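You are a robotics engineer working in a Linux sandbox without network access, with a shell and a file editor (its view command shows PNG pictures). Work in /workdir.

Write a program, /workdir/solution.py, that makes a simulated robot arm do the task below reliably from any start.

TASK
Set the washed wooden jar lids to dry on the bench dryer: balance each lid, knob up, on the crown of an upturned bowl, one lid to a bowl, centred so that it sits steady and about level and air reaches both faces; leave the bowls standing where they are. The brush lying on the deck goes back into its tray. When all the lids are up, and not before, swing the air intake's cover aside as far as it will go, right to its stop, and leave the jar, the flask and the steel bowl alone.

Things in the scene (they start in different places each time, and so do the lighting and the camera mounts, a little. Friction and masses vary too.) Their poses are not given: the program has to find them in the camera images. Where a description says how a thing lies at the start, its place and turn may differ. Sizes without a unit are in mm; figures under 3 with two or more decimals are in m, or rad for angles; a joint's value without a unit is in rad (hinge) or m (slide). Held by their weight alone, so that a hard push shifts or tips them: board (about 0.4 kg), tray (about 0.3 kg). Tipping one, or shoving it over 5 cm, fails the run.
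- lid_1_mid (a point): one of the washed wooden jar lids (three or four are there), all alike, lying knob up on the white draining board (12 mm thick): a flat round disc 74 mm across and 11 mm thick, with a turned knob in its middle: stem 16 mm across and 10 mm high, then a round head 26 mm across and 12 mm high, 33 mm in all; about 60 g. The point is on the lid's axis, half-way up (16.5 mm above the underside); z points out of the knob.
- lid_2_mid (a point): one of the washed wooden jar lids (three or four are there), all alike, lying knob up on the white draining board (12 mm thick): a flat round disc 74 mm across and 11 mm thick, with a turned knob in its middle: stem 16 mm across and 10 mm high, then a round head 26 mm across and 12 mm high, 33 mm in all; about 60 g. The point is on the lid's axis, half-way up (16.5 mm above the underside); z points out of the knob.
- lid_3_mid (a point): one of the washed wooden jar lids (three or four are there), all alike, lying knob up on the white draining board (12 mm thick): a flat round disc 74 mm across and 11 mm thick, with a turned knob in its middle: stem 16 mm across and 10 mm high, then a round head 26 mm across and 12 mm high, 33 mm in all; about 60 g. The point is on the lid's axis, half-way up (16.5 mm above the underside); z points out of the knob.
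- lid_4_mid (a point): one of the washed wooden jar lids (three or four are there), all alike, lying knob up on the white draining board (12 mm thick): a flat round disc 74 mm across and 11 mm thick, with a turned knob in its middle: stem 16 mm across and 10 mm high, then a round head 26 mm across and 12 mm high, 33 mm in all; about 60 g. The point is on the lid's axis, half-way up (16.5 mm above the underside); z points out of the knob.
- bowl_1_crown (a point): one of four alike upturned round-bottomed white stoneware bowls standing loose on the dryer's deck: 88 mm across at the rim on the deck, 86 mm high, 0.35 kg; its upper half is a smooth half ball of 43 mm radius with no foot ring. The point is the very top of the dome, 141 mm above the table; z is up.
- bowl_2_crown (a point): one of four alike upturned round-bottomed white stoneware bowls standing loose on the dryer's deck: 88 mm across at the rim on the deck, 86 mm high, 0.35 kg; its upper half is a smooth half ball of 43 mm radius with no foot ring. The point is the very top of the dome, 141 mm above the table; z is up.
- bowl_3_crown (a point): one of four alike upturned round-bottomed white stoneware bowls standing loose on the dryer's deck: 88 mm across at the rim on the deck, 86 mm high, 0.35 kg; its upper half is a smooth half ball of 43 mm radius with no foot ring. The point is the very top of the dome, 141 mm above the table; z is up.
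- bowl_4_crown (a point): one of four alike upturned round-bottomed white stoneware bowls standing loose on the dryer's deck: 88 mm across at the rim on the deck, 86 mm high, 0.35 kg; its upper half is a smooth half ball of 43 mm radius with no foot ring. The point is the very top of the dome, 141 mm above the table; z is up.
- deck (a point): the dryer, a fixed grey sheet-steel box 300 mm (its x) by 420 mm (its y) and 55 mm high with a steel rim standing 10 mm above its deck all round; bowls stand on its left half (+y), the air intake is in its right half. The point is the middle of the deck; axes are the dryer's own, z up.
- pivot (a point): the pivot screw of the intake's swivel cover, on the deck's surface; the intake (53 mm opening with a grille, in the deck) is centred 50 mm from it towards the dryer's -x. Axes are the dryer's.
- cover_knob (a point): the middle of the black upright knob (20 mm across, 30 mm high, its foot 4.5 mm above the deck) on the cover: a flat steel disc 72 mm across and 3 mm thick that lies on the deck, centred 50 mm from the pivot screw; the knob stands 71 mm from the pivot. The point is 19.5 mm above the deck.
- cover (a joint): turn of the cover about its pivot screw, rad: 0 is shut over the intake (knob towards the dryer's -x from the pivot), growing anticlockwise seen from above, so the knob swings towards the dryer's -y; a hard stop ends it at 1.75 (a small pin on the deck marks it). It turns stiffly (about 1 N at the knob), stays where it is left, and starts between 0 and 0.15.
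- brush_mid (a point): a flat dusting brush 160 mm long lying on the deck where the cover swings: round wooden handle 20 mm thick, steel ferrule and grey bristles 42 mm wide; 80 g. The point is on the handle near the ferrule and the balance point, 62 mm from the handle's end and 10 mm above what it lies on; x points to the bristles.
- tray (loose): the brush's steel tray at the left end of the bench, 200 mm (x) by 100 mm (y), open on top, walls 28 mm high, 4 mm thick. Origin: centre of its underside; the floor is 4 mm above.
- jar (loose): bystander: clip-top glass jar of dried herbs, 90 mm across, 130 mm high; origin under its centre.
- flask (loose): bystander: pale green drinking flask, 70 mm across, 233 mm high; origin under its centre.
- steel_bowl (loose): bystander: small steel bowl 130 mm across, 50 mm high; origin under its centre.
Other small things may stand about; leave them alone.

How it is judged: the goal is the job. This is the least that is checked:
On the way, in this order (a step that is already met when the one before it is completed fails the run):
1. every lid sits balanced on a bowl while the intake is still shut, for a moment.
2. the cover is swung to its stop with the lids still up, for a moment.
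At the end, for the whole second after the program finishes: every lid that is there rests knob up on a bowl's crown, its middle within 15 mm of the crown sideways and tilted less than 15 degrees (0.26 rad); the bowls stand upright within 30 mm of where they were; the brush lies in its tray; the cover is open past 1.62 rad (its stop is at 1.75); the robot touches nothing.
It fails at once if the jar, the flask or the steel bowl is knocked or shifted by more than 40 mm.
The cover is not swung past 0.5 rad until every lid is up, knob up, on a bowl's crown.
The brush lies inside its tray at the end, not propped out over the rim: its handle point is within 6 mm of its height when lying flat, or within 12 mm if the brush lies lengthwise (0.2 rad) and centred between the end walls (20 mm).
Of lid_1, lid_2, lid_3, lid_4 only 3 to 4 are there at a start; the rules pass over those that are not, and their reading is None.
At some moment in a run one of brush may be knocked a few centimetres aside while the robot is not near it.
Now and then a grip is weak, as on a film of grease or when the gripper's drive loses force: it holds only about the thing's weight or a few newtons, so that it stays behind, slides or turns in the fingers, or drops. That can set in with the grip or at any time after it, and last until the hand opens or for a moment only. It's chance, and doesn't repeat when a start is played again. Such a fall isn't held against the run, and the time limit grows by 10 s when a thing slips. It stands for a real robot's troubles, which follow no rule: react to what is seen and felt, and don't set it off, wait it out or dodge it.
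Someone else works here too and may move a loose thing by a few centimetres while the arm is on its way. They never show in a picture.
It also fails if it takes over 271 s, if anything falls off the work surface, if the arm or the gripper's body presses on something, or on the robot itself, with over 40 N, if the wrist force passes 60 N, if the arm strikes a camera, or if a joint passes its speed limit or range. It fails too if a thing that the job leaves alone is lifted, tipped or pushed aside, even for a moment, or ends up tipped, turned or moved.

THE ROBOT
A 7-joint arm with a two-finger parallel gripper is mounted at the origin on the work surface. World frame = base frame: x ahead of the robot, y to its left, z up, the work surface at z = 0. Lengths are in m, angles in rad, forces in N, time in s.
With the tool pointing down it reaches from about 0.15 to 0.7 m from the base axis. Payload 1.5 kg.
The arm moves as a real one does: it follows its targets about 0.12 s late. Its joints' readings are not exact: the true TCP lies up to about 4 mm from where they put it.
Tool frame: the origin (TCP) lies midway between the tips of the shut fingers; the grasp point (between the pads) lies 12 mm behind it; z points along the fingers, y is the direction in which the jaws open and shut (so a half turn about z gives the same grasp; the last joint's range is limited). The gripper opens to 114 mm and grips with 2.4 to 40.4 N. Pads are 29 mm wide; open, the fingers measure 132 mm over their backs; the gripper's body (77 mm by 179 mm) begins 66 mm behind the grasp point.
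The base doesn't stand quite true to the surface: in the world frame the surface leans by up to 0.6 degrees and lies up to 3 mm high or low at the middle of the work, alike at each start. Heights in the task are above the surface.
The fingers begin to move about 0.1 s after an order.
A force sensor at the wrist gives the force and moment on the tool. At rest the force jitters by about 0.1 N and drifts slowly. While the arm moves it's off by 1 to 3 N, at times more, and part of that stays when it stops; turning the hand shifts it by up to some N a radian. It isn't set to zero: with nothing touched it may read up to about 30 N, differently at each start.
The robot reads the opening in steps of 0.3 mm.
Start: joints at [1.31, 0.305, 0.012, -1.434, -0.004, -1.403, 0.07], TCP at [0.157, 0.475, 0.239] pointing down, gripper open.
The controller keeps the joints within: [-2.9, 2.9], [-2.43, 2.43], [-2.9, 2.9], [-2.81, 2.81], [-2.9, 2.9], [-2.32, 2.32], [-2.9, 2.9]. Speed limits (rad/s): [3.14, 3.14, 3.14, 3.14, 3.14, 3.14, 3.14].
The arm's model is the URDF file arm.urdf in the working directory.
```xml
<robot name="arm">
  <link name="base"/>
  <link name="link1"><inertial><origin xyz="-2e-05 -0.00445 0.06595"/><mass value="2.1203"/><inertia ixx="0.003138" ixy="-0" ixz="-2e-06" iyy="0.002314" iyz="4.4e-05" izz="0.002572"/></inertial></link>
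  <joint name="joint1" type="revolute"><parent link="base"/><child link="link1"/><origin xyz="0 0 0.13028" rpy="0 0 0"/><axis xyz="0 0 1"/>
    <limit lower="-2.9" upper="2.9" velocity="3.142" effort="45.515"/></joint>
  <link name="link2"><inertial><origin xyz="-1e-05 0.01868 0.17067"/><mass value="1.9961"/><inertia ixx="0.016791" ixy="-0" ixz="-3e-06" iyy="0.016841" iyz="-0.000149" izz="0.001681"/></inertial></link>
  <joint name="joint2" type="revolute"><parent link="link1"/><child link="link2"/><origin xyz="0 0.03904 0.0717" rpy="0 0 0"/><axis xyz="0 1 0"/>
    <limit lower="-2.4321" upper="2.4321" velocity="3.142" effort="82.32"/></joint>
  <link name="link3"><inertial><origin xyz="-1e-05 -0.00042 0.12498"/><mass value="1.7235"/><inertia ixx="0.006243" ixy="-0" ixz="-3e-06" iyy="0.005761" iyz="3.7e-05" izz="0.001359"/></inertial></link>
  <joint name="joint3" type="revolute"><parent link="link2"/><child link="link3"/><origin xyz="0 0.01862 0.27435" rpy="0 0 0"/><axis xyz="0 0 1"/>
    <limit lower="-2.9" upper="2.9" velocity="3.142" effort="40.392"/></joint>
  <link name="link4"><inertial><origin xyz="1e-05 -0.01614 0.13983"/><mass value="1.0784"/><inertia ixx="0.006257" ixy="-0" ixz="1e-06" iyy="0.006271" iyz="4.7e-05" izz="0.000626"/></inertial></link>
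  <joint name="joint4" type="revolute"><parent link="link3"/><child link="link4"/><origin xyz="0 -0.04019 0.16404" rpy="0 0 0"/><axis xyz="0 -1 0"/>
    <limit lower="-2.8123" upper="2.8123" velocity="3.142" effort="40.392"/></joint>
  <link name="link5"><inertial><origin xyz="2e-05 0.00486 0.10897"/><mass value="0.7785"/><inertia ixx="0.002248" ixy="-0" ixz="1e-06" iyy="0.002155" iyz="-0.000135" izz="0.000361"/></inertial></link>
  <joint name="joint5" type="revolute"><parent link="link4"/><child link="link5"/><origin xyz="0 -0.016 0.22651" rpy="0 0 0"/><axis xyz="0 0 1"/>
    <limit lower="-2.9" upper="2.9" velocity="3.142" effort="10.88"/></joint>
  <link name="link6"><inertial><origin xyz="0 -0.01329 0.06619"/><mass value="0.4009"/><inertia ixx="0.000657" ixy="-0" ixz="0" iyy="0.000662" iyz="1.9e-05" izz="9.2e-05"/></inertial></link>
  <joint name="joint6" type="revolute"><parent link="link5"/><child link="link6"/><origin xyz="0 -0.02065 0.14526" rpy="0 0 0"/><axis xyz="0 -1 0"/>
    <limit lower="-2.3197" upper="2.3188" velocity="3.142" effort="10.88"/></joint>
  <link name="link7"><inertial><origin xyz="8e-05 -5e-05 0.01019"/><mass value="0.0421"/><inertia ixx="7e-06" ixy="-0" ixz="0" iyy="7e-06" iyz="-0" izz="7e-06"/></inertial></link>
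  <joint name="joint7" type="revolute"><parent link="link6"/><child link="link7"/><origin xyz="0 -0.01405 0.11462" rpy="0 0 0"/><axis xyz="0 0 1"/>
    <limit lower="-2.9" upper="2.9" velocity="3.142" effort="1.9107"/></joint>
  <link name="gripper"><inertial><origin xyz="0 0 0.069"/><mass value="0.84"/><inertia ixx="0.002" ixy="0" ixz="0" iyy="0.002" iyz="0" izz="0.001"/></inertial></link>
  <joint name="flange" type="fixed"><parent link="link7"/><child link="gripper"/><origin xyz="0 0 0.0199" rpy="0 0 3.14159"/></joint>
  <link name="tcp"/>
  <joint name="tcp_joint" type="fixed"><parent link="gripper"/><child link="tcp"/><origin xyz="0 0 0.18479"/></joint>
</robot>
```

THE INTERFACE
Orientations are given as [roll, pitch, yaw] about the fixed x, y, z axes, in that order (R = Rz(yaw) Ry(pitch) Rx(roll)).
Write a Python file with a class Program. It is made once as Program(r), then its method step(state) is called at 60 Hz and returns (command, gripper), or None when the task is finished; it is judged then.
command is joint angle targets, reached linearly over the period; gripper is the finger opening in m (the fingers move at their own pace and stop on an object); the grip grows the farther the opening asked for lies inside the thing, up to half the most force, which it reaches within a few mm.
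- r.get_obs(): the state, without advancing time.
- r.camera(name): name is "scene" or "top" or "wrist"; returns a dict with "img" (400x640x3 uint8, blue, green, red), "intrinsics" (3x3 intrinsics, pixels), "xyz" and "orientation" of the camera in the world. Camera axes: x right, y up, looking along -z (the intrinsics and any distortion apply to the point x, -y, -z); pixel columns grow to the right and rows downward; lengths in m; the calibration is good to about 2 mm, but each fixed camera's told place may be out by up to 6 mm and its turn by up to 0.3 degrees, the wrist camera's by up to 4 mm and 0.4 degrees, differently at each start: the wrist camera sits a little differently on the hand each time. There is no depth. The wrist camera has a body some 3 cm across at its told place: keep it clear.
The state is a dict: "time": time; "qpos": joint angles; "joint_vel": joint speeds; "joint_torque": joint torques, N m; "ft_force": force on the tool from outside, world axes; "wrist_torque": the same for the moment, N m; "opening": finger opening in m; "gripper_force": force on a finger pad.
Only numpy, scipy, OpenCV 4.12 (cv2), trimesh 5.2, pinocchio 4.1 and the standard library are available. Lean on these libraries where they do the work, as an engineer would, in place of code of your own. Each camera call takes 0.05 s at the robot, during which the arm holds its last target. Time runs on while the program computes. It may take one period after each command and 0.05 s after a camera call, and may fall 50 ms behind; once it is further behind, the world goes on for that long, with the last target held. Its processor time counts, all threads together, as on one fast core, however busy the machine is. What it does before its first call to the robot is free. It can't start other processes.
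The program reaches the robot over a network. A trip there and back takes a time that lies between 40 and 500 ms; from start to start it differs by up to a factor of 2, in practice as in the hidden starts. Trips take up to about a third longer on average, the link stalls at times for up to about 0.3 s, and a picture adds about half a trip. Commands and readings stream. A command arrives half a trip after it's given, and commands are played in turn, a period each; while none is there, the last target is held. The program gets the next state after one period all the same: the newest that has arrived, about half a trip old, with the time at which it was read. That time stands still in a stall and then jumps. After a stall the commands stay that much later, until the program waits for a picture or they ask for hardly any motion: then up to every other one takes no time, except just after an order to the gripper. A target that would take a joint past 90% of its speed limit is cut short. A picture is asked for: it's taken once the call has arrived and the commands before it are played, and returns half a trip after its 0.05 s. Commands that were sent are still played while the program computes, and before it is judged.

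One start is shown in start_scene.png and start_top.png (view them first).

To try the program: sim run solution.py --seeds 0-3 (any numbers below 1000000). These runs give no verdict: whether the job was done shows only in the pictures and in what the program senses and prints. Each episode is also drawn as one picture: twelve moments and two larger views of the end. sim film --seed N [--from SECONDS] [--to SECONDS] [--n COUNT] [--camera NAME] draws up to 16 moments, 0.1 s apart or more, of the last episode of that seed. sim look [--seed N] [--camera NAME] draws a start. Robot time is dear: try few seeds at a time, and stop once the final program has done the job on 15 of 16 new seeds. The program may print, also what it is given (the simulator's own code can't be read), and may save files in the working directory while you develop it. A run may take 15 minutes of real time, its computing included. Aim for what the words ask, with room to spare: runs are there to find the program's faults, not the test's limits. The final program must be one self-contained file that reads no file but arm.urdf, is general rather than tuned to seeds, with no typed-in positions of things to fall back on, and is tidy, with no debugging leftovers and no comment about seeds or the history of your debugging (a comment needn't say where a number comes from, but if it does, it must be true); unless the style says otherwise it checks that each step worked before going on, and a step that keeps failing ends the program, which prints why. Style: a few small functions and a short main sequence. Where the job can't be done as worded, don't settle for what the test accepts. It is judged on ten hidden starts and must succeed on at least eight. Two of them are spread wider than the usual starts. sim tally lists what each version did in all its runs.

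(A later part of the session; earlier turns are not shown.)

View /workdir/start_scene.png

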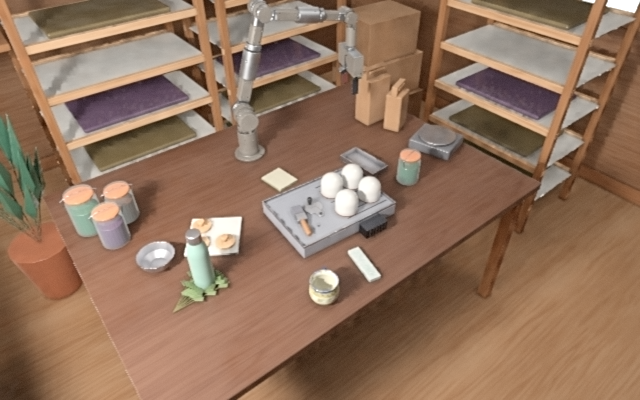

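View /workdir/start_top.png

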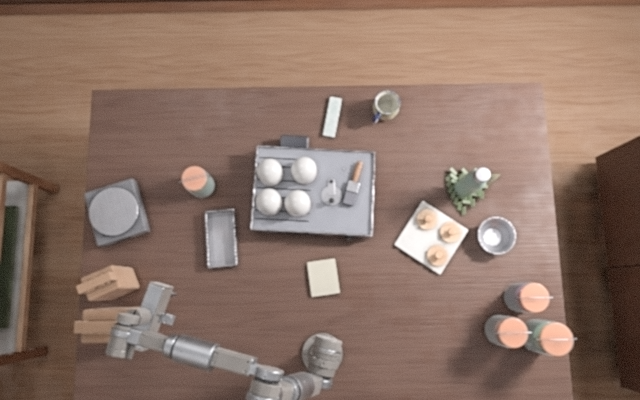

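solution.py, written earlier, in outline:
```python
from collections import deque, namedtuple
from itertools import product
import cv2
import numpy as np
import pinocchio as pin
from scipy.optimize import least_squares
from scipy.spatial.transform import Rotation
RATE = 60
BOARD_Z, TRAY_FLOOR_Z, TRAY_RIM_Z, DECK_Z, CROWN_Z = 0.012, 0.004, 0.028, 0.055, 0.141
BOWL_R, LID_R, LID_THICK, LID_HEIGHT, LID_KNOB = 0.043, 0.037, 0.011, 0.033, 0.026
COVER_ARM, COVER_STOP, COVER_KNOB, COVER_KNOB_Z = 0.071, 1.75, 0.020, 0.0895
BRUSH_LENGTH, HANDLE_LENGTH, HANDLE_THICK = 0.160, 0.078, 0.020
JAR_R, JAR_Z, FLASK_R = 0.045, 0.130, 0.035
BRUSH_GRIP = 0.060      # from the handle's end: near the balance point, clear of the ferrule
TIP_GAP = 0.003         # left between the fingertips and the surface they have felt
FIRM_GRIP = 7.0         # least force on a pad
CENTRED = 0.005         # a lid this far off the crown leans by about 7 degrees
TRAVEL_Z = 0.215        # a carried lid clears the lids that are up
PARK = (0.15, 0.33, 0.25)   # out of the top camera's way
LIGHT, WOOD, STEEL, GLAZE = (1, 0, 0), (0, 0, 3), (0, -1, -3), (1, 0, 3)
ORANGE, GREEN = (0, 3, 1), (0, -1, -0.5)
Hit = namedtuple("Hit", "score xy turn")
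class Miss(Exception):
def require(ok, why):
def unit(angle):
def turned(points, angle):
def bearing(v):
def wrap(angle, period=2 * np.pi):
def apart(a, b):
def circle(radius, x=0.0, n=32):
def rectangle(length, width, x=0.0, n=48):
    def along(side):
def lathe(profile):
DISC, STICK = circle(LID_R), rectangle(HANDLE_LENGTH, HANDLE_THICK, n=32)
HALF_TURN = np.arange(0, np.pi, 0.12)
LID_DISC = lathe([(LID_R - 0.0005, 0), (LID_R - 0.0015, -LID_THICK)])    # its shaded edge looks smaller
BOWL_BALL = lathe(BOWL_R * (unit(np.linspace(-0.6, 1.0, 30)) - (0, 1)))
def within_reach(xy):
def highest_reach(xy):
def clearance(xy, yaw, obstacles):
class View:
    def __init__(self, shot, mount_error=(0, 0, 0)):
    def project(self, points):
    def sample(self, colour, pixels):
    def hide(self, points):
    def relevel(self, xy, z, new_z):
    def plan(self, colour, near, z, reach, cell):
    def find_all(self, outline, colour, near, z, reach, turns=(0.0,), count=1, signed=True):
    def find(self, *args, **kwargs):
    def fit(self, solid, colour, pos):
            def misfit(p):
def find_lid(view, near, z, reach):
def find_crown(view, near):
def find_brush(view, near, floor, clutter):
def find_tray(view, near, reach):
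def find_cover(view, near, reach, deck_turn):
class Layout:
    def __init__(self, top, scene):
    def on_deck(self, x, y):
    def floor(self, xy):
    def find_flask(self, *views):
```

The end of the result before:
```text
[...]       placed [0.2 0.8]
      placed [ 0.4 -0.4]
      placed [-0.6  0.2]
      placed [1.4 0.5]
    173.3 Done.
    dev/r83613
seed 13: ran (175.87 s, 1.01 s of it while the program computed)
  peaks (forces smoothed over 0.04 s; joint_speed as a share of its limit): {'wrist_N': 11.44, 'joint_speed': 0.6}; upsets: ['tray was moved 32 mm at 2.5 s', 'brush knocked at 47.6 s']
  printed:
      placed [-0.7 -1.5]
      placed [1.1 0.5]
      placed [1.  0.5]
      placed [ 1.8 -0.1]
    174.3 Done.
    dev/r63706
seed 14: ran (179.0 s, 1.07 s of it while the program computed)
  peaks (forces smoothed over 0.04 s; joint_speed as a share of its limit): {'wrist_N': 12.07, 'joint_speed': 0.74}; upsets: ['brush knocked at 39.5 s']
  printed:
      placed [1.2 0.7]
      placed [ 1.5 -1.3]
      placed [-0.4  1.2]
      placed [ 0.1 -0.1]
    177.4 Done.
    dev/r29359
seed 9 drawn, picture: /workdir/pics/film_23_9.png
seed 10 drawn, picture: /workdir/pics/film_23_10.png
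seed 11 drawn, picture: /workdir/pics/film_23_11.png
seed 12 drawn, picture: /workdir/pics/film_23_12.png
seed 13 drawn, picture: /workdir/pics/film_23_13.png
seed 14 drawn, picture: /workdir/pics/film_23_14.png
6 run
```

```bash
cd /workdir; cat > dev/sum.py <<'E'
import sys,pickle,re; sys.path.insert(0,'.')
from solution import *
np.set_printoptions(precision=1,suppress=True,linewidth=200,legacy='1.25')
rows=[]
for f in sys.argv[1:]:
    L=pickle.load(open(f'dev/{f}.pkl','rb')); ev=L['ev']; log=np.array(L['log'])
    t=float([e for e in ev if '< swing' in e][-1].split()[0]); t0=float([e for e in ev if '> swing' in e][-1].split()[0])
    seg=log[(log[:,0]>t0)&(log[:,0]<t)]; k=seg[:,4].argmax()
    cov=[e for e in ev if 'find_cover' in e]; a=[float(c.split()[-1][:-1]) for c in cov]
    fits=[float(e.split()[-1][:-1]) for e in ev if ' fit ' in e]
    print(f,'cover',a[-2:],'cmd end %.3f'%(a[-2]+seg[k,4]-seg[0,4]),'moved last .25s %.1f lag %.1f'%(1e3*apart(seg[k,5:7],seg[k-15,5:7]),1e3*apart(seg[k,5:7],seg[k,1:3])),'minseen',min(fits),'tray z',[e for e in ev if '< touch' in e][1].split('None')[1])
    sh=[s['img'] for _,s,_ in L['shots']]; rows.append(np.hstack([sh[-3][:240,100:540],sh[-2][:240,:440],sh[-1][:240,200:]]))
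cv2.imwrite('dev/m0.png',np.vstack(rows))
E
python3 dev/sum.py r90021 r43463 r84956 r83613 r63706 r29359; sim film --seed 13 --from 172 --to 175.8 --n 4 --camera wrist; cat solution.py
```

View /workdir/dev/m0.png

```text
r90021 cover [0.1377, 1.7374] cmd end 1.854 moved last .25s 0.2 lag 5.6 minseen 0.5109 tray z  [384.8 321.    5.8] -0.0800
r43463 cover [0.1225, 1.7745] cmd end 1.800 moved last .25s 0.1 lag 3.7 minseen 0.5543 tray z  [404.2 362.8   6.1] -0.0300
r84956 cover [0.0295, 1.74] cmd end 1.871 moved last .25s 0.2 lag 6.8 minseen 0.5543 tray z  [499.9 365.2   6.4] 3.1516
r83613 cover [0.0319, 1.7515] cmd end 1.847 moved last .25s 0.2 lag 6.5 minseen 0.5 tray z  [584.1 419.1   6.9] 0.0100
r63706 cover [0.0316, 1.74] cmd end 1.827 moved last .25s 0.2 lag 4.7 minseen 0.5109 tray z  [392.8 321.3   5.9] 0.0700
r29359 cover [0.0315, 1.7489] cmd end 1.878 moved last .25s 0.2 lag 6.9 minseen 0.4674 tray z  [476.6 349.2   6.3] -0.0800
picture: /workdir/pics/part_0_13.png
"""Put the brush in its tray, balance the lids on the bowls, then open the air intake.

The fixed cameras give the layout; the wrist camera measures each thing just before it is
handled; heights are found by touch. Whatever takes time is a generator that yields once
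per control period. Lengths are in m, angles in rad, forces in N.
"""
from collections import deque, namedtuple
from itertools import product

import cv2
import numpy as np
import pinocchio as pin
from scipy.optimize import least_squares
from scipy.spatial.transform import Rotation

RATE = 60
BOARD_Z, TRAY_FLOOR_Z, TRAY_RIM_Z, DECK_Z, CROWN_Z = 0.012, 0.004, 0.028, 0.055, 0.141
BOWL_R, LID_R, LID_THICK, LID_HEIGHT, LID_KNOB = 0.043, 0.037, 0.011, 0.033, 0.026
COVER_ARM, COVER_STOP, COVER_KNOB, COVER_KNOB_Z = 0.071, 1.75, 0.020, 0.0895
BRUSH_LENGTH, HANDLE_LENGTH, HANDLE_THICK = 0.160, 0.078, 0.020
JAR_R, JAR_Z, FLASK_R = 0.045, 0.130, 0.035
BRUSH_GRIP = 0.060      # from the handle's end: near the balance point, clear of the ferrule
TIP_GAP = 0.003         # left between the fingertips and the surface they have felt
FIRM_GRIP = 7.0         # least force on a pad
CENTRED = 0.005         # a lid this far off the crown leans by about 7 degrees
TRAVEL_Z = 0.215        # a carried lid clears the lids that are up
PARK = (0.15, 0.33, 0.25)   # out of the top camera's way

# Weights on the Lab channels, each making one material stand out.
LIGHT, WOOD, STEEL, GLAZE = (1, 0, 0), (0, 0, 3), (0, -1, -3), (1, 0, 3)
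ORANGE, GREEN = (0, 3, 1), (0, -1, -0.5)

Hit = namedtuple("Hit", "score xy turn")


class Miss(Exception):
    """A step did not work."""


def require(ok, why):
    if not ok:
        raise Miss(why)


# ---------------------------------------------------------------- geometry

def unit(angle):
    return np.stack([np.cos(angle), np.sin(angle)], -1)


def turned(points, angle):
    return np.asarray(points) @ np.array([unit(angle), unit(angle + np.pi / 2)])


def bearing(v):
    return np.arctan2(v[1], v[0])


def wrap(angle, period=2 * np.pi):
    return (angle + period / 2) % period - period / 2


def apart(a, b):
    return np.hypot(a[0] - b[0], a[1] - b[1])


def circle(radius, x=0.0, n=32):
    """An outline: an array of (point, outward normal) pairs."""
    normals = unit(np.arange(n) * 2 * np.pi / n)
    return np.stack([radius * normals + (x, 0), normals], 1)


def rectangle(length, width, x=0.0, n=48):
    def along(side):
        return np.linspace(-0.42, 0.42, round(n / 2 * side / (length + width))) * side
    return np.array([[(x + t, s * width / 2), (0, s)] for s in (-1, 1) for t in along(length)] +
                    [[(x + s * length / 2, t), (s, 0)] for s in (-1, 1) for t in along(width)])


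def lathe(profile):
    """Surface points of the upright solid with this (radius, height) profile."""
    return np.vstack([np.c_[circle(r, n=90)[:, 0], np.full(90, z)] for r, z in profile])


DISC, STICK = circle(LID_R), rectangle(HANDLE_LENGTH, HANDLE_THICK, n=32)
HALF_TURN = np.arange(0, np.pi, 0.12)
# These two solids have their origin at the middle of their top.
LID_DISC = lathe([(LID_R - 0.0005, 0), (LID_R - 0.0015, -LID_THICK)])    # its shaded edge looks smaller
BOWL_BALL = lathe(BOWL_R * (unit(np.linspace(-0.6, 1.0, 30)) - (0, 1)))


def within_reach(xy):
    return 0.15 < np.hypot(xy[0], xy[1]) < 0.765


def highest_reach(xy):
    """Height of the fingertips over xy with the elbow almost straight."""
    return np.sqrt(0.8 ** 2 - xy[0] ** 2 - xy[1] ** 2) - 0.117


def clearance(xy, yaw, obstacles):
    """Gap seen from above between the hand with its camera and (centre, radius) obstacles."""
    gaps = []
    for centre, radius in obstacles:
        p = turned(centre - xy, -yaw)
        body = np.linalg.norm(np.maximum(np.abs(p) - (0.039, 0.090), 0))
        gaps.append(min(body, apart(p, (0.073, -0.012)) - 0.025) - radius)
    return min(gaps)


# ---------------------------------------------------------------- vision

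class View:
    """One picture with its camera; mount_error corrects the told place, in camera axes."""

    def __init__(self, shot, mount_error=(0, 0, 0)):
        self.lab = cv2.cvtColor(shot["img"].astype(np.float32) / 255, cv2.COLOR_BGR2Lab)
        self.K = np.asarray(shot["intrinsics"])
        self.R = Rotation.from_euler("xyz", shot["orientation"]).as_matrix() * (1, -1, -1)
        self.eye = shot["xyz"] + self.R @ mount_error

    def project(self, points):
        p = (points - self.eye) @ (self.R @ self.K.T)
        return p[..., :2] / p[..., 2:]

    def sample(self, colour, pixels):
        return cv2.remap(self.lab @ np.float32(colour), pixels.astype(np.float32), None,
                         cv2.INTER_CUBIC, borderMode=cv2.BORDER_REPLICATE)

    def hide(self, points):
        """Leave the part of the picture that these points span out of any search."""
        cv2.fillConvexPoly(self.lab, cv2.convexHull(self.project(points).astype(np.int32)), (np.nan,) * 3)

    def relevel(self, xy, z, new_z):
        """Where the line of sight through a point at height z meets height new_z."""
        return self.eye[:2] + (xy - self.eye[:2]) * (self.eye[2] - new_z) / (self.eye[2] - z)

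    def plan(self, colour, near, z, reach, cell):
        """The picture redrawn on a level square grid, and the grid's xy."""
        ticks = np.arange(-round(reach / cell), round(reach / cell) + 1) * cell
        grid = np.stack(np.meshgrid(near[0] + ticks, near[1] + ticks, z, indexing="ij"), -1)[:, :, 0]
        return self.sample(colour, self.project(grid)), grid[..., :2]

    def find_all(self, outline, colour, near, z, reach, turns=(0.0,), count=1, signed=True):
        """The best places of a level outline; a score of 1 means sharp edges all round.

        If signed, the colour must be stronger inside the outline than outside it.
        """
        cell = 0.8 * (self.eye[2] - z) / self.K[0, 0]
        pad = int(np.linalg.norm(outline[:, 0], axis=1).max() / cell) + 2
        image, grid = self.plan(colour, near, z, reach + pad * cell, cell)
        slope = -np.nan_to_num(np.gradient(cv2.GaussianBlur(image, (0, 0), 1.0)))
        slope /= np.hypot(*slope) + 1.5
        grid = grid[pad:-pad, pad:-pad]
        size = len(grid)
        scores = np.zeros((len(turns), size, size), np.float32)
        sides = np.round(bearing(outline[:, 1].T) / (np.pi / 2) + 0.01).astype(int) % 4
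        for score, turn in zip(scores, turns):
            sums = np.zeros((4, size, size), np.float32)
            for side, ((x, y), (nx, ny)) in zip(sides, turned(outline, turn).tolist()):
                i, j = pad + round(x / cell), pad + round(y / cell)
                across = nx * slope[0, i:i + size, j:j + size] + ny * slope[1, i:i + size, j:j + size]
                sums[side] += across if signed else np.abs(across)
            weakest = (sums / np.float32(np.bincount(sides))[:, None, None]).min(0)
            score[:] = 0.65 * sums.sum(0) / len(outline) + 0.35 * weakest
        best, hits = scores.max(0), []
        for _ in range(count):
            i, j = np.unravel_index(best.argmax(), best.shape)
            hits.append(Hit(best[i, j], grid[i, j], turns[scores[:, i, j].argmax()]))
            cv2.circle(best, (int(j), int(i)), int(0.05 / cell), -1, cv2.FILLED)
        return hits

    def find(self, *args, **kwargs):
        return self.find_all(*args, **kwargs)[0]

    def fit(self, solid, colour, pos):
        """Fit a convex solid's silhouette; returns its position and the share of it seen."""
        for window in (9, 4, 2.5):
            pixels = self.project(solid + pos)
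            rim = cv2.convexHull(pixels.astype(np.float32), returnPoints=False)[:, 0]
            normals = pixels[rim] - pixels.mean(0)
            normals /= np.linalg.norm(normals, axis=1, keepdims=True)
            steps = np.arange(-window - 2, window + 2.01, 0.2)
            rays = pixels[rim, None] + steps[:, None] * normals[:, None]
            profiles = cv2.GaussianBlur(self.sample(colour, rays), (21, 1), 3.5)
            drop = -np.gradient(profiles, 0.2, axis=1)[:, 10:-10]
            edges = rays[np.arange(len(rim)), drop.argmax(1) + 10]
            sharp = drop.max(1) > 3

            def misfit(p):
                return sharp * np.sum((self.project(solid[rim] + p) - edges) * normals, 1)
            pos = least_squares(misfit, pos, loss="cauchy", f_scale=window / 6, x_scale=1e-3).x
        return pos, np.mean(sharp & (np.abs(misfit(pos)) < 1))


def find_lid(view, near, z, reach):
    """The middle of the top face of the lid's disc that is nearest to a place."""
    hits = [h for h in view.find_all(DISC, WOOD, near, z, reach, count=3) if h.score > 0.35]
    require(hits, "no lid where one was expected")
    pos, seen = view.fit(LID_DISC, WOOD, np.r_[min(hits, key=lambda h: apart(h.xy, near)).xy, z])
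    require(seen > 0.35, "the lid's outline is unclear")
    return pos


def find_crown(view, near):
    hit = view.find(circle(BOWL_R), GLAZE, near, CROWN_Z - 0.85 * BOWL_R, 0.05)
    pos, seen = view.fit(BOWL_BALL, GLAZE, np.r_[hit.xy, CROWN_Z])
    require(seen > 0.5 and abs(pos[2] - CROWN_Z) < 0.02, "no bowl where one was expected")
    return pos


def find_brush(view, near, floor, clutter):
    """The brush's grip point and the direction of its bristles; clutter is not taken for it."""
    z = floor + HANDLE_THICK / 2
    head = rectangle(BRUSH_LENGTH - HANDLE_LENGTH, 0.042, BRUSH_LENGTH / 2)
    hits = [h for h in view.find_all(STICK, WOOD, near, z, 0.08, HALF_TURN, count=4)
            if floor > 0 or all(apart(h.xy, other) > 0.03 for other in clutter)]
    require(hits, "no brush where it was expected")
    hit = max(hits, key=lambda h: h.score - 2 * apart(h.xy, near))
    hit = view.find(STICK, WOOD, hit.xy, z, 0.005, hit.turn + np.linspace(-0.1, 0.1, 15))
    require(hit.score > 0.45, "no brush where it was expected")
    turn = view.find(head, LIGHT, hit.xy, z, 0.004, (hit.turn, hit.turn + np.pi), signed=False).turn
    return Hit(hit.score, hit.xy + (BRUSH_GRIP - HANDLE_LENGTH / 2) * unit(turn), turn)


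def find_tray(view, near, reach):
    outline = rectangle(0.2, 0.1)
    hit = view.find(outline, STEEL, near, TRAY_RIM_Z, reach, np.arange(-1.57, 1.57, 0.06))
    hit = view.find(outline, STEEL, hit.xy, TRAY_RIM_Z, 0.01, hit.turn + np.linspace(-0.06, 0.06, 13))
    require(hit.score > 0.15, "the tray is not to be seen")
    return hit


def find_cover(view, near, reach, deck_turn):
    """The pivot, the knob and the cover's turn."""
    plate = np.vstack([circle(0.036, -0.05, 40), circle(0.007, n=12), circle(0.013, n=16)[np.r_[-4:5]]])
    z = DECK_Z + 0.005
    hit = view.find(plate, LIGHT, near, z, reach, deck_turn + np.arange(-0.1, 1.95, 0.04), signed=False)
    knob = view.find(circle(COVER_KNOB / 2), np.negative(LIGHT), hit.xy - COVER_ARM * unit(hit.turn),
                     COVER_KNOB_Z, 0.008)
    require(hit.score > 0.2 and knob.score > 0.25, "the cover is not to be seen")
    return hit.xy, knob.xy, wrap(bearing(hit.xy - knob.xy) - deck_turn)


class Layout:
    """Where things are, as first seen by the fixed cameras and updated along the way."""

    def __init__(self, top, scene):
        self.deck = top.find(rectangle(0.3, 0.42, n=96), STEEL, (0.45, 0), DECK_Z + 0.005, 0.25,
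                             np.arange(-0.5, 0.5, 0.01))
        require(self.deck.score > 0.35, "the dryer is not to be seen")
        self.tray = find_tray(top, self.on_deck(-0.05, 0.42), 0.27)
        self.board = top.find(rectangle(0.2, 0.2), LIGHT, self.on_deck(-0.1, -0.45), BOARD_Z, 0.25,
                              np.arange(0, np.pi / 2, 0.04))
        self.bowls = [h.xy for h in top.find_all(circle(BOWL_R), GLAZE, self.on_deck(0, 0.105),
                                                 CROWN_Z - BOWL_R, 0.125, count=4)]
        self.jar = top.find(circle(JAR_R), ORANGE, self.tray.xy, JAR_Z, 0.3).xy
        self.tall = [(self.jar, JAR_R), (self.find_flask(top, scene), FLASK_R)]
        self.clutter = []
        wooden = self.wooden(top, DISC, LID_THICK, 0.4) + self.wooden(top, STICK, HANDLE_THICK, 0.25, HALF_TURN)
        self.clutter = [p for p in wooden if self.floor(p) < BOARD_Z]
        self.lid_count = sum(self.floor(p) == BOARD_Z for p in self.lids(top))
        require(self.lid_count in (3, 4), f"{self.lid_count} lids seen on the board")
        self.brush = self.handle(top)
        self.drift = np.zeros(2)    # how far lids tend to settle from where they are aimed

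    def on_deck(self, x, y):
        return self.deck.xy + turned((x, y), self.deck.turn)

    def floor(self, xy):
        """Height of what a thing at xy lies on."""
        for place, half, z in ((self.deck, (0.15, 0.21), DECK_Z), (self.board, (0.1, 0.1), BOARD_Z),
                               (self.tray, (0.1, 0.05), TRAY_FLOOR_Z)):
            if np.all(np.abs(turned(xy - place.xy, -place.turn)) < half):
                return z
        return 0.0

    def find_flask(self, *views):
        """The place near the board that looks green at every height, in both pictures."""
        plans = [view.plan(GREEN, self.board.xy, z, 0.3, 0.004)
                 for view, z in product(views, np.linspace(0.03, 0.15, 5))]
        green = cv2.GaussianBlur(sum(image for image, _ in plans), (0, 0), 4)
        return plans[0][1].reshape(-1, 2)[green.argmax()]

    def wooden(self, top, outline, height, least_score, turns=(0.0,)):
        """Wooden things of a shape anywhere on the bench, without those that are not the job's."""
        hits = top.find_all(outline, WOOD, self.on_deck(-0.1, -0.05), DECK_Z, 0.6, turns, count=30)
        places = [top.relevel(h.xy, DECK_Z, self.floor(h.xy) + height) for h in hits if h.score > least_score]
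        return [p for p in places if all(apart(p, other) > 0.015 for other in self.clutter)]

    def lids(self, top):
        return self.wooden(top, DISC, LID_THICK, 0.55)

    def handle(self, top):
        others = self.lids(top) + [top.relevel(self.jar, JAR_Z, HANDLE_THICK)]
        for place in self.wooden(top, STICK, HANDLE_THICK, 0.3, HALF_TURN):
            if within_reach(place) and all(apart(place, other) > JAR_R for other in others):
                return place
        raise Miss("the brush is not to be seen")
< truncated lines 307-371 >
...max(0.1, length / speed, 2.2 * np.sqrt(length), abs(turn) / 0.9)
        for u in np.linspace(0, 1, round(seconds * RATE))[1:]:
            s = u ** 3 * (10 - 15 * u + 6 * u ** 2)
            self.aim(start + s * way, start_yaw + s * turn)
            yield
            rising = way[2] > 0.9 * length
            require(rising or np.linalg.norm(self.felt("ft_force") - rest) < 15, "the hand ran into something")

    def to_height(self, z, speed=0.2):
        yield from self.move(np.r_[self.pos[:2], z], speed=speed)

    def travel(self, xy, yaw, z=TRAVEL_Z):
        require(within_reach(xy), "a place is out of reach")
        if self.pos[2] < TRAVEL_Z - 0.001:
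            yield from self.to_height(TRAVEL_Z)
        yield from self.move(np.r_[xy[:2], z], yaw)

    def hover(self, xy, yaw, z):
        yield from self.travel(xy, yaw)
        yield from self.to_height(z, speed=0.14)

    def touch_down(self, expected_z, gap):
        """Feel for contact near a height, then stop a gap above where it was felt."""
        yield from self.to_height(expected_z + 0.008, speed=0.05)
        yield from self.wait(0.5)
        rest = self.felt("ft_force", 10)[2]
        while self.felt("ft_force")[2] - rest < 3:
            require(self.pos[2] > expected_z - 0.025, "felt nothing where a surface should be")
            if self.states[-1]["time"] > self.states[-4]["time"]:      # hold while the link stalls
                self.aim(self.pos - (0, 0, 0.008 / RATE), self.yaw)
            yield
        contact = self.felt_pos()[2]
        # Joint friction keeps the hand pressing until it has been lifted clear.
        yield from self.to_height(contact + 0.010)
        yield from self.wait(0.15)
        yield from self.to_height(contact + gap, speed=0.025)
        yield from self.wait(0.2)
        yield from self.settle()

    def fingers(self, opening):
        seconds = 0.45 + abs(opening - self.felt("opening")) / 0.1
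        self.opening = opening
        yield from self.wait(seconds)

    def holds(self, width):
        return self.opening < width and abs(self.felt("opening") - width) < 0.005

    def look(self):
        yield from self.wait(0.6)
        return View(self.robot.camera("wrist"), self.mount_error)

    def look_down_on(self, xy, yaw=0.0):
        """A wrist picture with the camera straight above xy."""
        yield from self.travel(xy[:2] - turned((0.073, -0.012), yaw), yaw)
        return (yield from self.look())

    def look_from_top(self):
        yield from self.travel(PARK, 0.0, PARK[2])
        return View(self.robot.camera("top"))


# ---------------------------------------------------------------- steps

def measure_crown(arm, layout, index, yaw):
    """A bowl's crown as seen from straight above, and the picture it was seen in."""
    for _ in range(3):
        view = yield from arm.look_down_on(layout.bowls[index], yaw)
        crown = find_crown(view, layout.bowls[index])
        layout.bowls[index] = crown[:2]
        if apart(crown, view.eye) < 0.02:
            return crown, view
    raise Miss("a bowl does not stay in one place")


def calibrate(arm, layout):
    """A bowl seen with the hand half a turn apart shows how far the camera sits off."""
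    index = np.argmin(np.linalg.norm(layout.bowls, axis=1))
    first, _ = yield from measure_crown(arm, layout, index, np.pi / 2)
    second, view = yield from measure_crown(arm, layout, index, -np.pi / 2)
    require(apart(first, second) < 0.02, "the two calibration views disagree")
    arm.mount_error = view.R.T @ ((first - second) * (0.5, 0.5, 0))


def close_in(arm, view, locate, z, tolerance=0.005):
    """Bring the hand low over a thing, following it if it was moved on the way.

    locate gives the hand's place and yaw from a picture.
    """
    xy, yaw = locate(view)
    for _ in range(4):
        yield from arm.hover(xy, yaw, z)
        xy, yaw = locate((yield from arm.look()))
        if apart(xy, arm.pos) < tolerance and abs(wrap(yaw - arm.yaw, np.pi)) < 0.25:
            return
    raise Miss("the thing is in another place at each look")


def grip(arm, width, name):
    """Close the fingers on a thing, taking a fresh hold if the grip feels weak."""
    wide = arm.opening
    for _ in range(3):
        yield from arm.fingers(width - 0.012)
        require(arm.holds(width), f"the fingers missed the {name}")
        if arm.felt("gripper_force") > FIRM_GRIP:
            return
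        yield from arm.fingers(wide)
    raise Miss(f"the grip on the {name} stays weak")


def grasp(arm, surface_z, width, name):
    """Feel for the surface beside a thing with the open fingers, then grip it just above that."""
    yield from arm.touch_down(surface_z, TIP_GAP)
    yield from grip(arm, width, name)
    arm.picked_at = arm.pos, arm.yaw
    yield from arm.to_height(arm.pos[2] + 0.025, speed=0.05)
    yield from arm.wait(0.3)
    require(arm.holds(width), f"the {name} stayed behind")
    yield from arm.to_height(TRAVEL_Z, speed=0.14)
    require(arm.holds(width) and arm.felt("gripper_force") > FIRM_GRIP, f"the {name} is slipping")


def set_down(arm, expected_z):
    """Lower the carried thing until it just rests, let go and rise clear of it."""
    yield from arm.touch_down(expected_z, 0.0)
    arm.picked_at = None
    yield from arm.fingers(arm.felt("opening") + 0.018)
    yield from arm.to_height(arm.pos[2] + 0.03, speed=0.05)


def brush_is_stowed(arm, layout):
    view = yield from arm.look_down_on(layout.tray.xy)
    tray = layout.tray = find_tray(view, layout.tray.xy, 0.06)
    try:
        brush = find_brush(view, tray.xy, TRAY_FLOOR_Z, layout.clutter)
    except Miss:
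        return False
    if layout.floor(brush.xy) == TRAY_FLOOR_Z:
        layout.brush = brush.xy
    corners = turned([(-BRUSH_GRIP, 0), (BRUSH_LENGTH - BRUSH_GRIP, 0.02), (BRUSH_LENGTH - BRUSH_GRIP, -0.02)],
                     brush.turn)
    return np.all(np.abs(turned(brush.xy + corners - tray.xy, -tray.turn)) < (0.1, 0.05))


def pick_brush(arm, layout):
    """Returns +1 if the bristles then point along the hand's x axis, or else -1."""
    near, layout.brush = layout.brush, None
    if near is None:
        near = layout.handle((yield from arm.look_from_top()))
    floor = layout.floor(near)
    brush = Hit(0, near, 0)

    def locate(view):
        nonlocal brush
        brush = find_brush(view, brush.xy, floor, layout.clutter)
        return brush.xy, wrap(brush.turn, np.pi)

    arm.opening = 0.07
    yield from close_in(arm, (yield from arm.look_down_on(near)), locate, floor + 0.06)
    yield from arm.fingers(0.036)
    yield from grasp(arm, floor, HANDLE_THICK, "brush")
    return np.sign(np.cos(brush.turn - arm.yaw))


def tray_pose(layout, side, present_yaw):
    """Hand place and yaw that lay the brush near the tray's middle and keep clear of the jar."""
    tray, options = layout.tray, []
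    for flip, dx, dy in product((0, np.pi), (0, -0.006, 0.006), (0, -0.012, 0.012)):
        yaw = tray.turn + flip
        xy = tray.xy + turned((dx, dy), tray.turn) - side * (BRUSH_LENGTH / 2 - BRUSH_GRIP) * unit(yaw)
        if abs(yaw - bearing(xy)) < 2.75:
            cost = (max(0.03 - clearance(xy, yaw, layout.tall), 0) + max(np.hypot(*xy) - 0.735, 0) +
                    0.3 * np.hypot(dx, dy) + 0.002 * abs(yaw - present_yaw) + 0.001 * flip)
            options.append((cost, xy, yaw))
    return min(options, key=lambda option: option[0])[1:]


def stow_brush(arm, layout):
    if (yield from brush_is_stowed(arm, layout)):
        return
    side = yield from pick_brush(arm, layout)
    if apart(arm.pos, layout.tray.xy) > 0.2:
        yield from arm.travel(layout.on_deck(-0.19, -0.08), np.pi / 2)      # round the bowls
    view = yield from arm.look_down_on(layout.tray.xy - (0.19, 0), np.pi / 2)   # past the brush

    def locate(view):
        require(arm.holds(HANDLE_THICK), "the brush dropped")
        brush = rectangle(BRUSH_LENGTH + 0.01, 0.05, side * (BRUSH_LENGTH / 2 - BRUSH_GRIP))[:, 0]
        for part, height in ((brush, 0), (rectangle(0.06, 0.2)[:, 0], 0.05)):      # the brush, the hand
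            view.hide(arm.pos + np.c_[turned(part, arm.yaw), np.full(len(part), height)])
        layout.tray = find_tray(view, layout.tray.xy, 0.06)
        return tray_pose(layout, side, arm.yaw)

    yield from close_in(arm, view, locate, TRAY_RIM_Z + 0.025, tolerance=0.008)
    yield from set_down(arm, TRAY_FLOOR_Z + TIP_GAP)
    require((yield from brush_is_stowed(arm, layout)), "the brush is not lying in the tray")


def pick_lid(arm, layout, near, floor):
    obstacles = layout.tall + [(bowl, LID_R) for bowl in layout.bowls if floor < CROWN_Z]

    def locate(view):
        nonlocal near
        near = find_lid(view, near, floor + LID_THICK, 0.07)[:2]
        yaws = [a for a in np.arange(-3.6, 3.6, 0.1) if abs(a - bearing(near)) < 2.6]
        yaw = max(yaws, key=lambda a: min(clearance(near, a, obstacles), 0.04) - 0.01 * abs(a - arm.yaw))
        require(clearance(near, yaw, obstacles) > 0, "no room for the hand at a lid")
        return near, yaw

    arm.opening = 0.09
    yield from close_in(arm, (yield from arm.look_down_on(near)), locate, floor + LID_HEIGHT + 0.025)
    yield from arm.fingers(0.048)
    yield from grasp(arm, floor + LID_THICK, LID_KNOB, "lid")


def lid_offset(arm, crown):
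    """How far the lid on a bowl lies from the crown."""
    view = yield from arm.look_down_on(crown)
    return find_lid(view, crown, CROWN_Z + LID_THICK, 0.03)[:2] - crown[:2]


def place_lid(arm, layout, index):
    """Set the held lid on a bowl; returns its offset from the crown."""
    crown, view = yield from measure_crown(arm, layout, index, 0.0)
    require(arm.holds(LID_KNOB), "the lid dropped")
    hang = find_lid(view, arm.pos, arm.pos[2] - TIP_GAP, 0.015) - arm.pos
    goal = crown + np.r_[-layout.drift, LID_THICK] - hang
    yield from arm.travel(goal, 0.0)
    require(arm.holds(LID_KNOB), "the lid dropped")
    yield from set_down(arm, goal[2])
    offset = yield from lid_offset(arm, crown)
    layout.drift += 0.5 * np.clip(offset, -0.003, 0.003)
    return offset


def centre_lid(arm, layout, index):
    """Check a lid that is up, and set it down again if it is off the crown."""
    offset = yield from lid_offset(arm, layout.bowls[index])
    if np.hypot(*offset) > CENTRED:
        yield from pick_lid(arm, layout, layout.bowls[index] + offset, CROWN_Z)
        offset = yield from place_lid(arm, layout, index)
    require(np.hypot(*offset) <= CENTRED, "a lid sits off its crown")


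def survey_lids(arm, layout):
    """The lids that are not up yet and the bare bowls, farthest bowl first."""
    top = yield from arm.look_from_top()
    loose, bare = [], list(np.argsort([-bowl[0] - bowl[1] / 3 for bowl in layout.bowls]))
    for xy in layout.lids(top):
        raised = top.relevel(xy, layout.floor(xy) + LID_THICK, CROWN_Z + LID_THICK)
        under = [i for i in bare if apart(raised, layout.bowls[i]) < 0.025]
        if under:
            bare.remove(under[0])
        else:
            loose.append(xy)
    return loose, bare


def seat_lids(arm, layout):
    loose, bare = yield from survey_lids(arm, layout)
    for near, index in zip(loose, bare[-len(loose):]):
        yield from pick_lid(arm, layout, near, layout.floor(near))
        yield from place_lid(arm, layout, index)
    _, bare = yield from survey_lids(arm, layout)
    capped = [index for index in range(len(layout.bowls)) if index not in bare]
    require(len(capped) == layout.lid_count, "not every lid is up")
    for index in capped:
        yield from centre_lid(arm, layout, index)


def swing(arm, pivot, sweep):
    """Lead the gripped knob round the pivot, creeping at the end until the stop pushes back."""
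    angle, radius, yaw = bearing(arm.pos[:2] - pivot), apart(arm.pos, pivot), arm.yaw
    done, recent = 0.0, deque(maxlen=RATE)
    while done < sweep + 0.2:
        # The sensor's zero wanders as the hand turns, so only a quick change counts.
        recent.append(arm.felt("ft_force", 5)[:2])
        push_back = np.max((np.array(recent) - recent[-1]) @ unit(angle + done + np.pi / 2))
        if push_back > (3.5 if done > sweep else 12):
            break
        done += np.clip(min(0.1 + 2 * done, 1.5 * (sweep - done - 0.05)), 0.08, 0.5) / RATE
        arm.aim(np.r_[pivot + radius * unit(angle + done), arm.pos[2]], yaw + done)
        yield
    yield from arm.move(arm.felt_pos())     # stop pushing
    yield from arm.wait(0.3)


def open_cover(arm, layout):
    near = layout.on_deck(0, -0.105)
    pivot, knob, _ = find_cover((yield from arm.look_down_on(near)), near, 0.1, layout.deck.turn)
    pivot, knob, turn = find_cover((yield from arm.look_down_on(knob, -np.pi / 2)), pivot, 0.015, layout.deck.turn)
    arm.opening = 0.04
    # With the jaws along the cover's arm, the narrow side of the hand faces the lids.
    yield from arm.travel(knob, layout.deck.turn + turn - np.pi / 2)
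    yield from arm.to_height(COVER_KNOB_Z - 0.014, speed=0.07)
    yield from arm.settle()
    yield from grip(arm, COVER_KNOB, "cover's knob")
    yield from swing(arm, pivot, COVER_STOP - turn)
    yield from arm.fingers(0.04)
    view = yield from arm.look_down_on(arm.pos)
    turn = find_cover(view, pivot, 0.015, layout.deck.turn)[2]
    require(turn > COVER_STOP - 0.06, f"the cover stopped at {turn:.2f} rad")


def back_off(arm):
    """Return whatever is still carried to where it came from, and rise with an open hand."""
    if arm.picked_at and arm.felt("opening") > arm.opening + 0.005:
        pos, yaw = arm.picked_at
        yield from arm.hover(pos, yaw, pos[2] + 0.04)
        yield from set_down(arm, pos[2])
    arm.picked_at = None
    yield from arm.fingers(max(arm.felt("opening") + 0.005, 0.036))
    yield from arm.to_height(TRAVEL_Z, speed=0.1)


def attempt(step, arm, layout, tries):
    """Repeat a step until it works."""
    for _ in range(tries):
        try:
            return (yield from step(arm, layout))
        except Miss as miss:
            print(f"{step.__name__}: {miss}")
            yield from back_off(arm)
    raise Miss(f"{step.__name__} failed {tries} times")


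def main(arm):
    try:
        layout = Layout(View(arm.robot.camera("top")), View(arm.robot.camera("scene")))
        yield from attempt(calibrate, arm, layout, 3)
        yield from attempt(stow_brush, arm, layout, 5)
        yield from attempt(seat_lids, arm, layout, 7)
        yield from attempt(open_cover, arm, layout, 4)
        yield from attempt(stow_brush, arm, layout, 3)      # in case it was knocked meanwhile
        print("Done.")
    except Miss as miss:
        print(f"Giving up: {miss}")


class Program:
    def __init__(self, r):
        cv2.setNumThreads(1)
        self.arm = Arm(r)
        self.job = main(self.arm)

    def step(self, state):
        self.arm.states.append(state)
        try:
            next(self.job)
        except StopIteration:
            return None
        return self.arm.q, self.arm.opening
```

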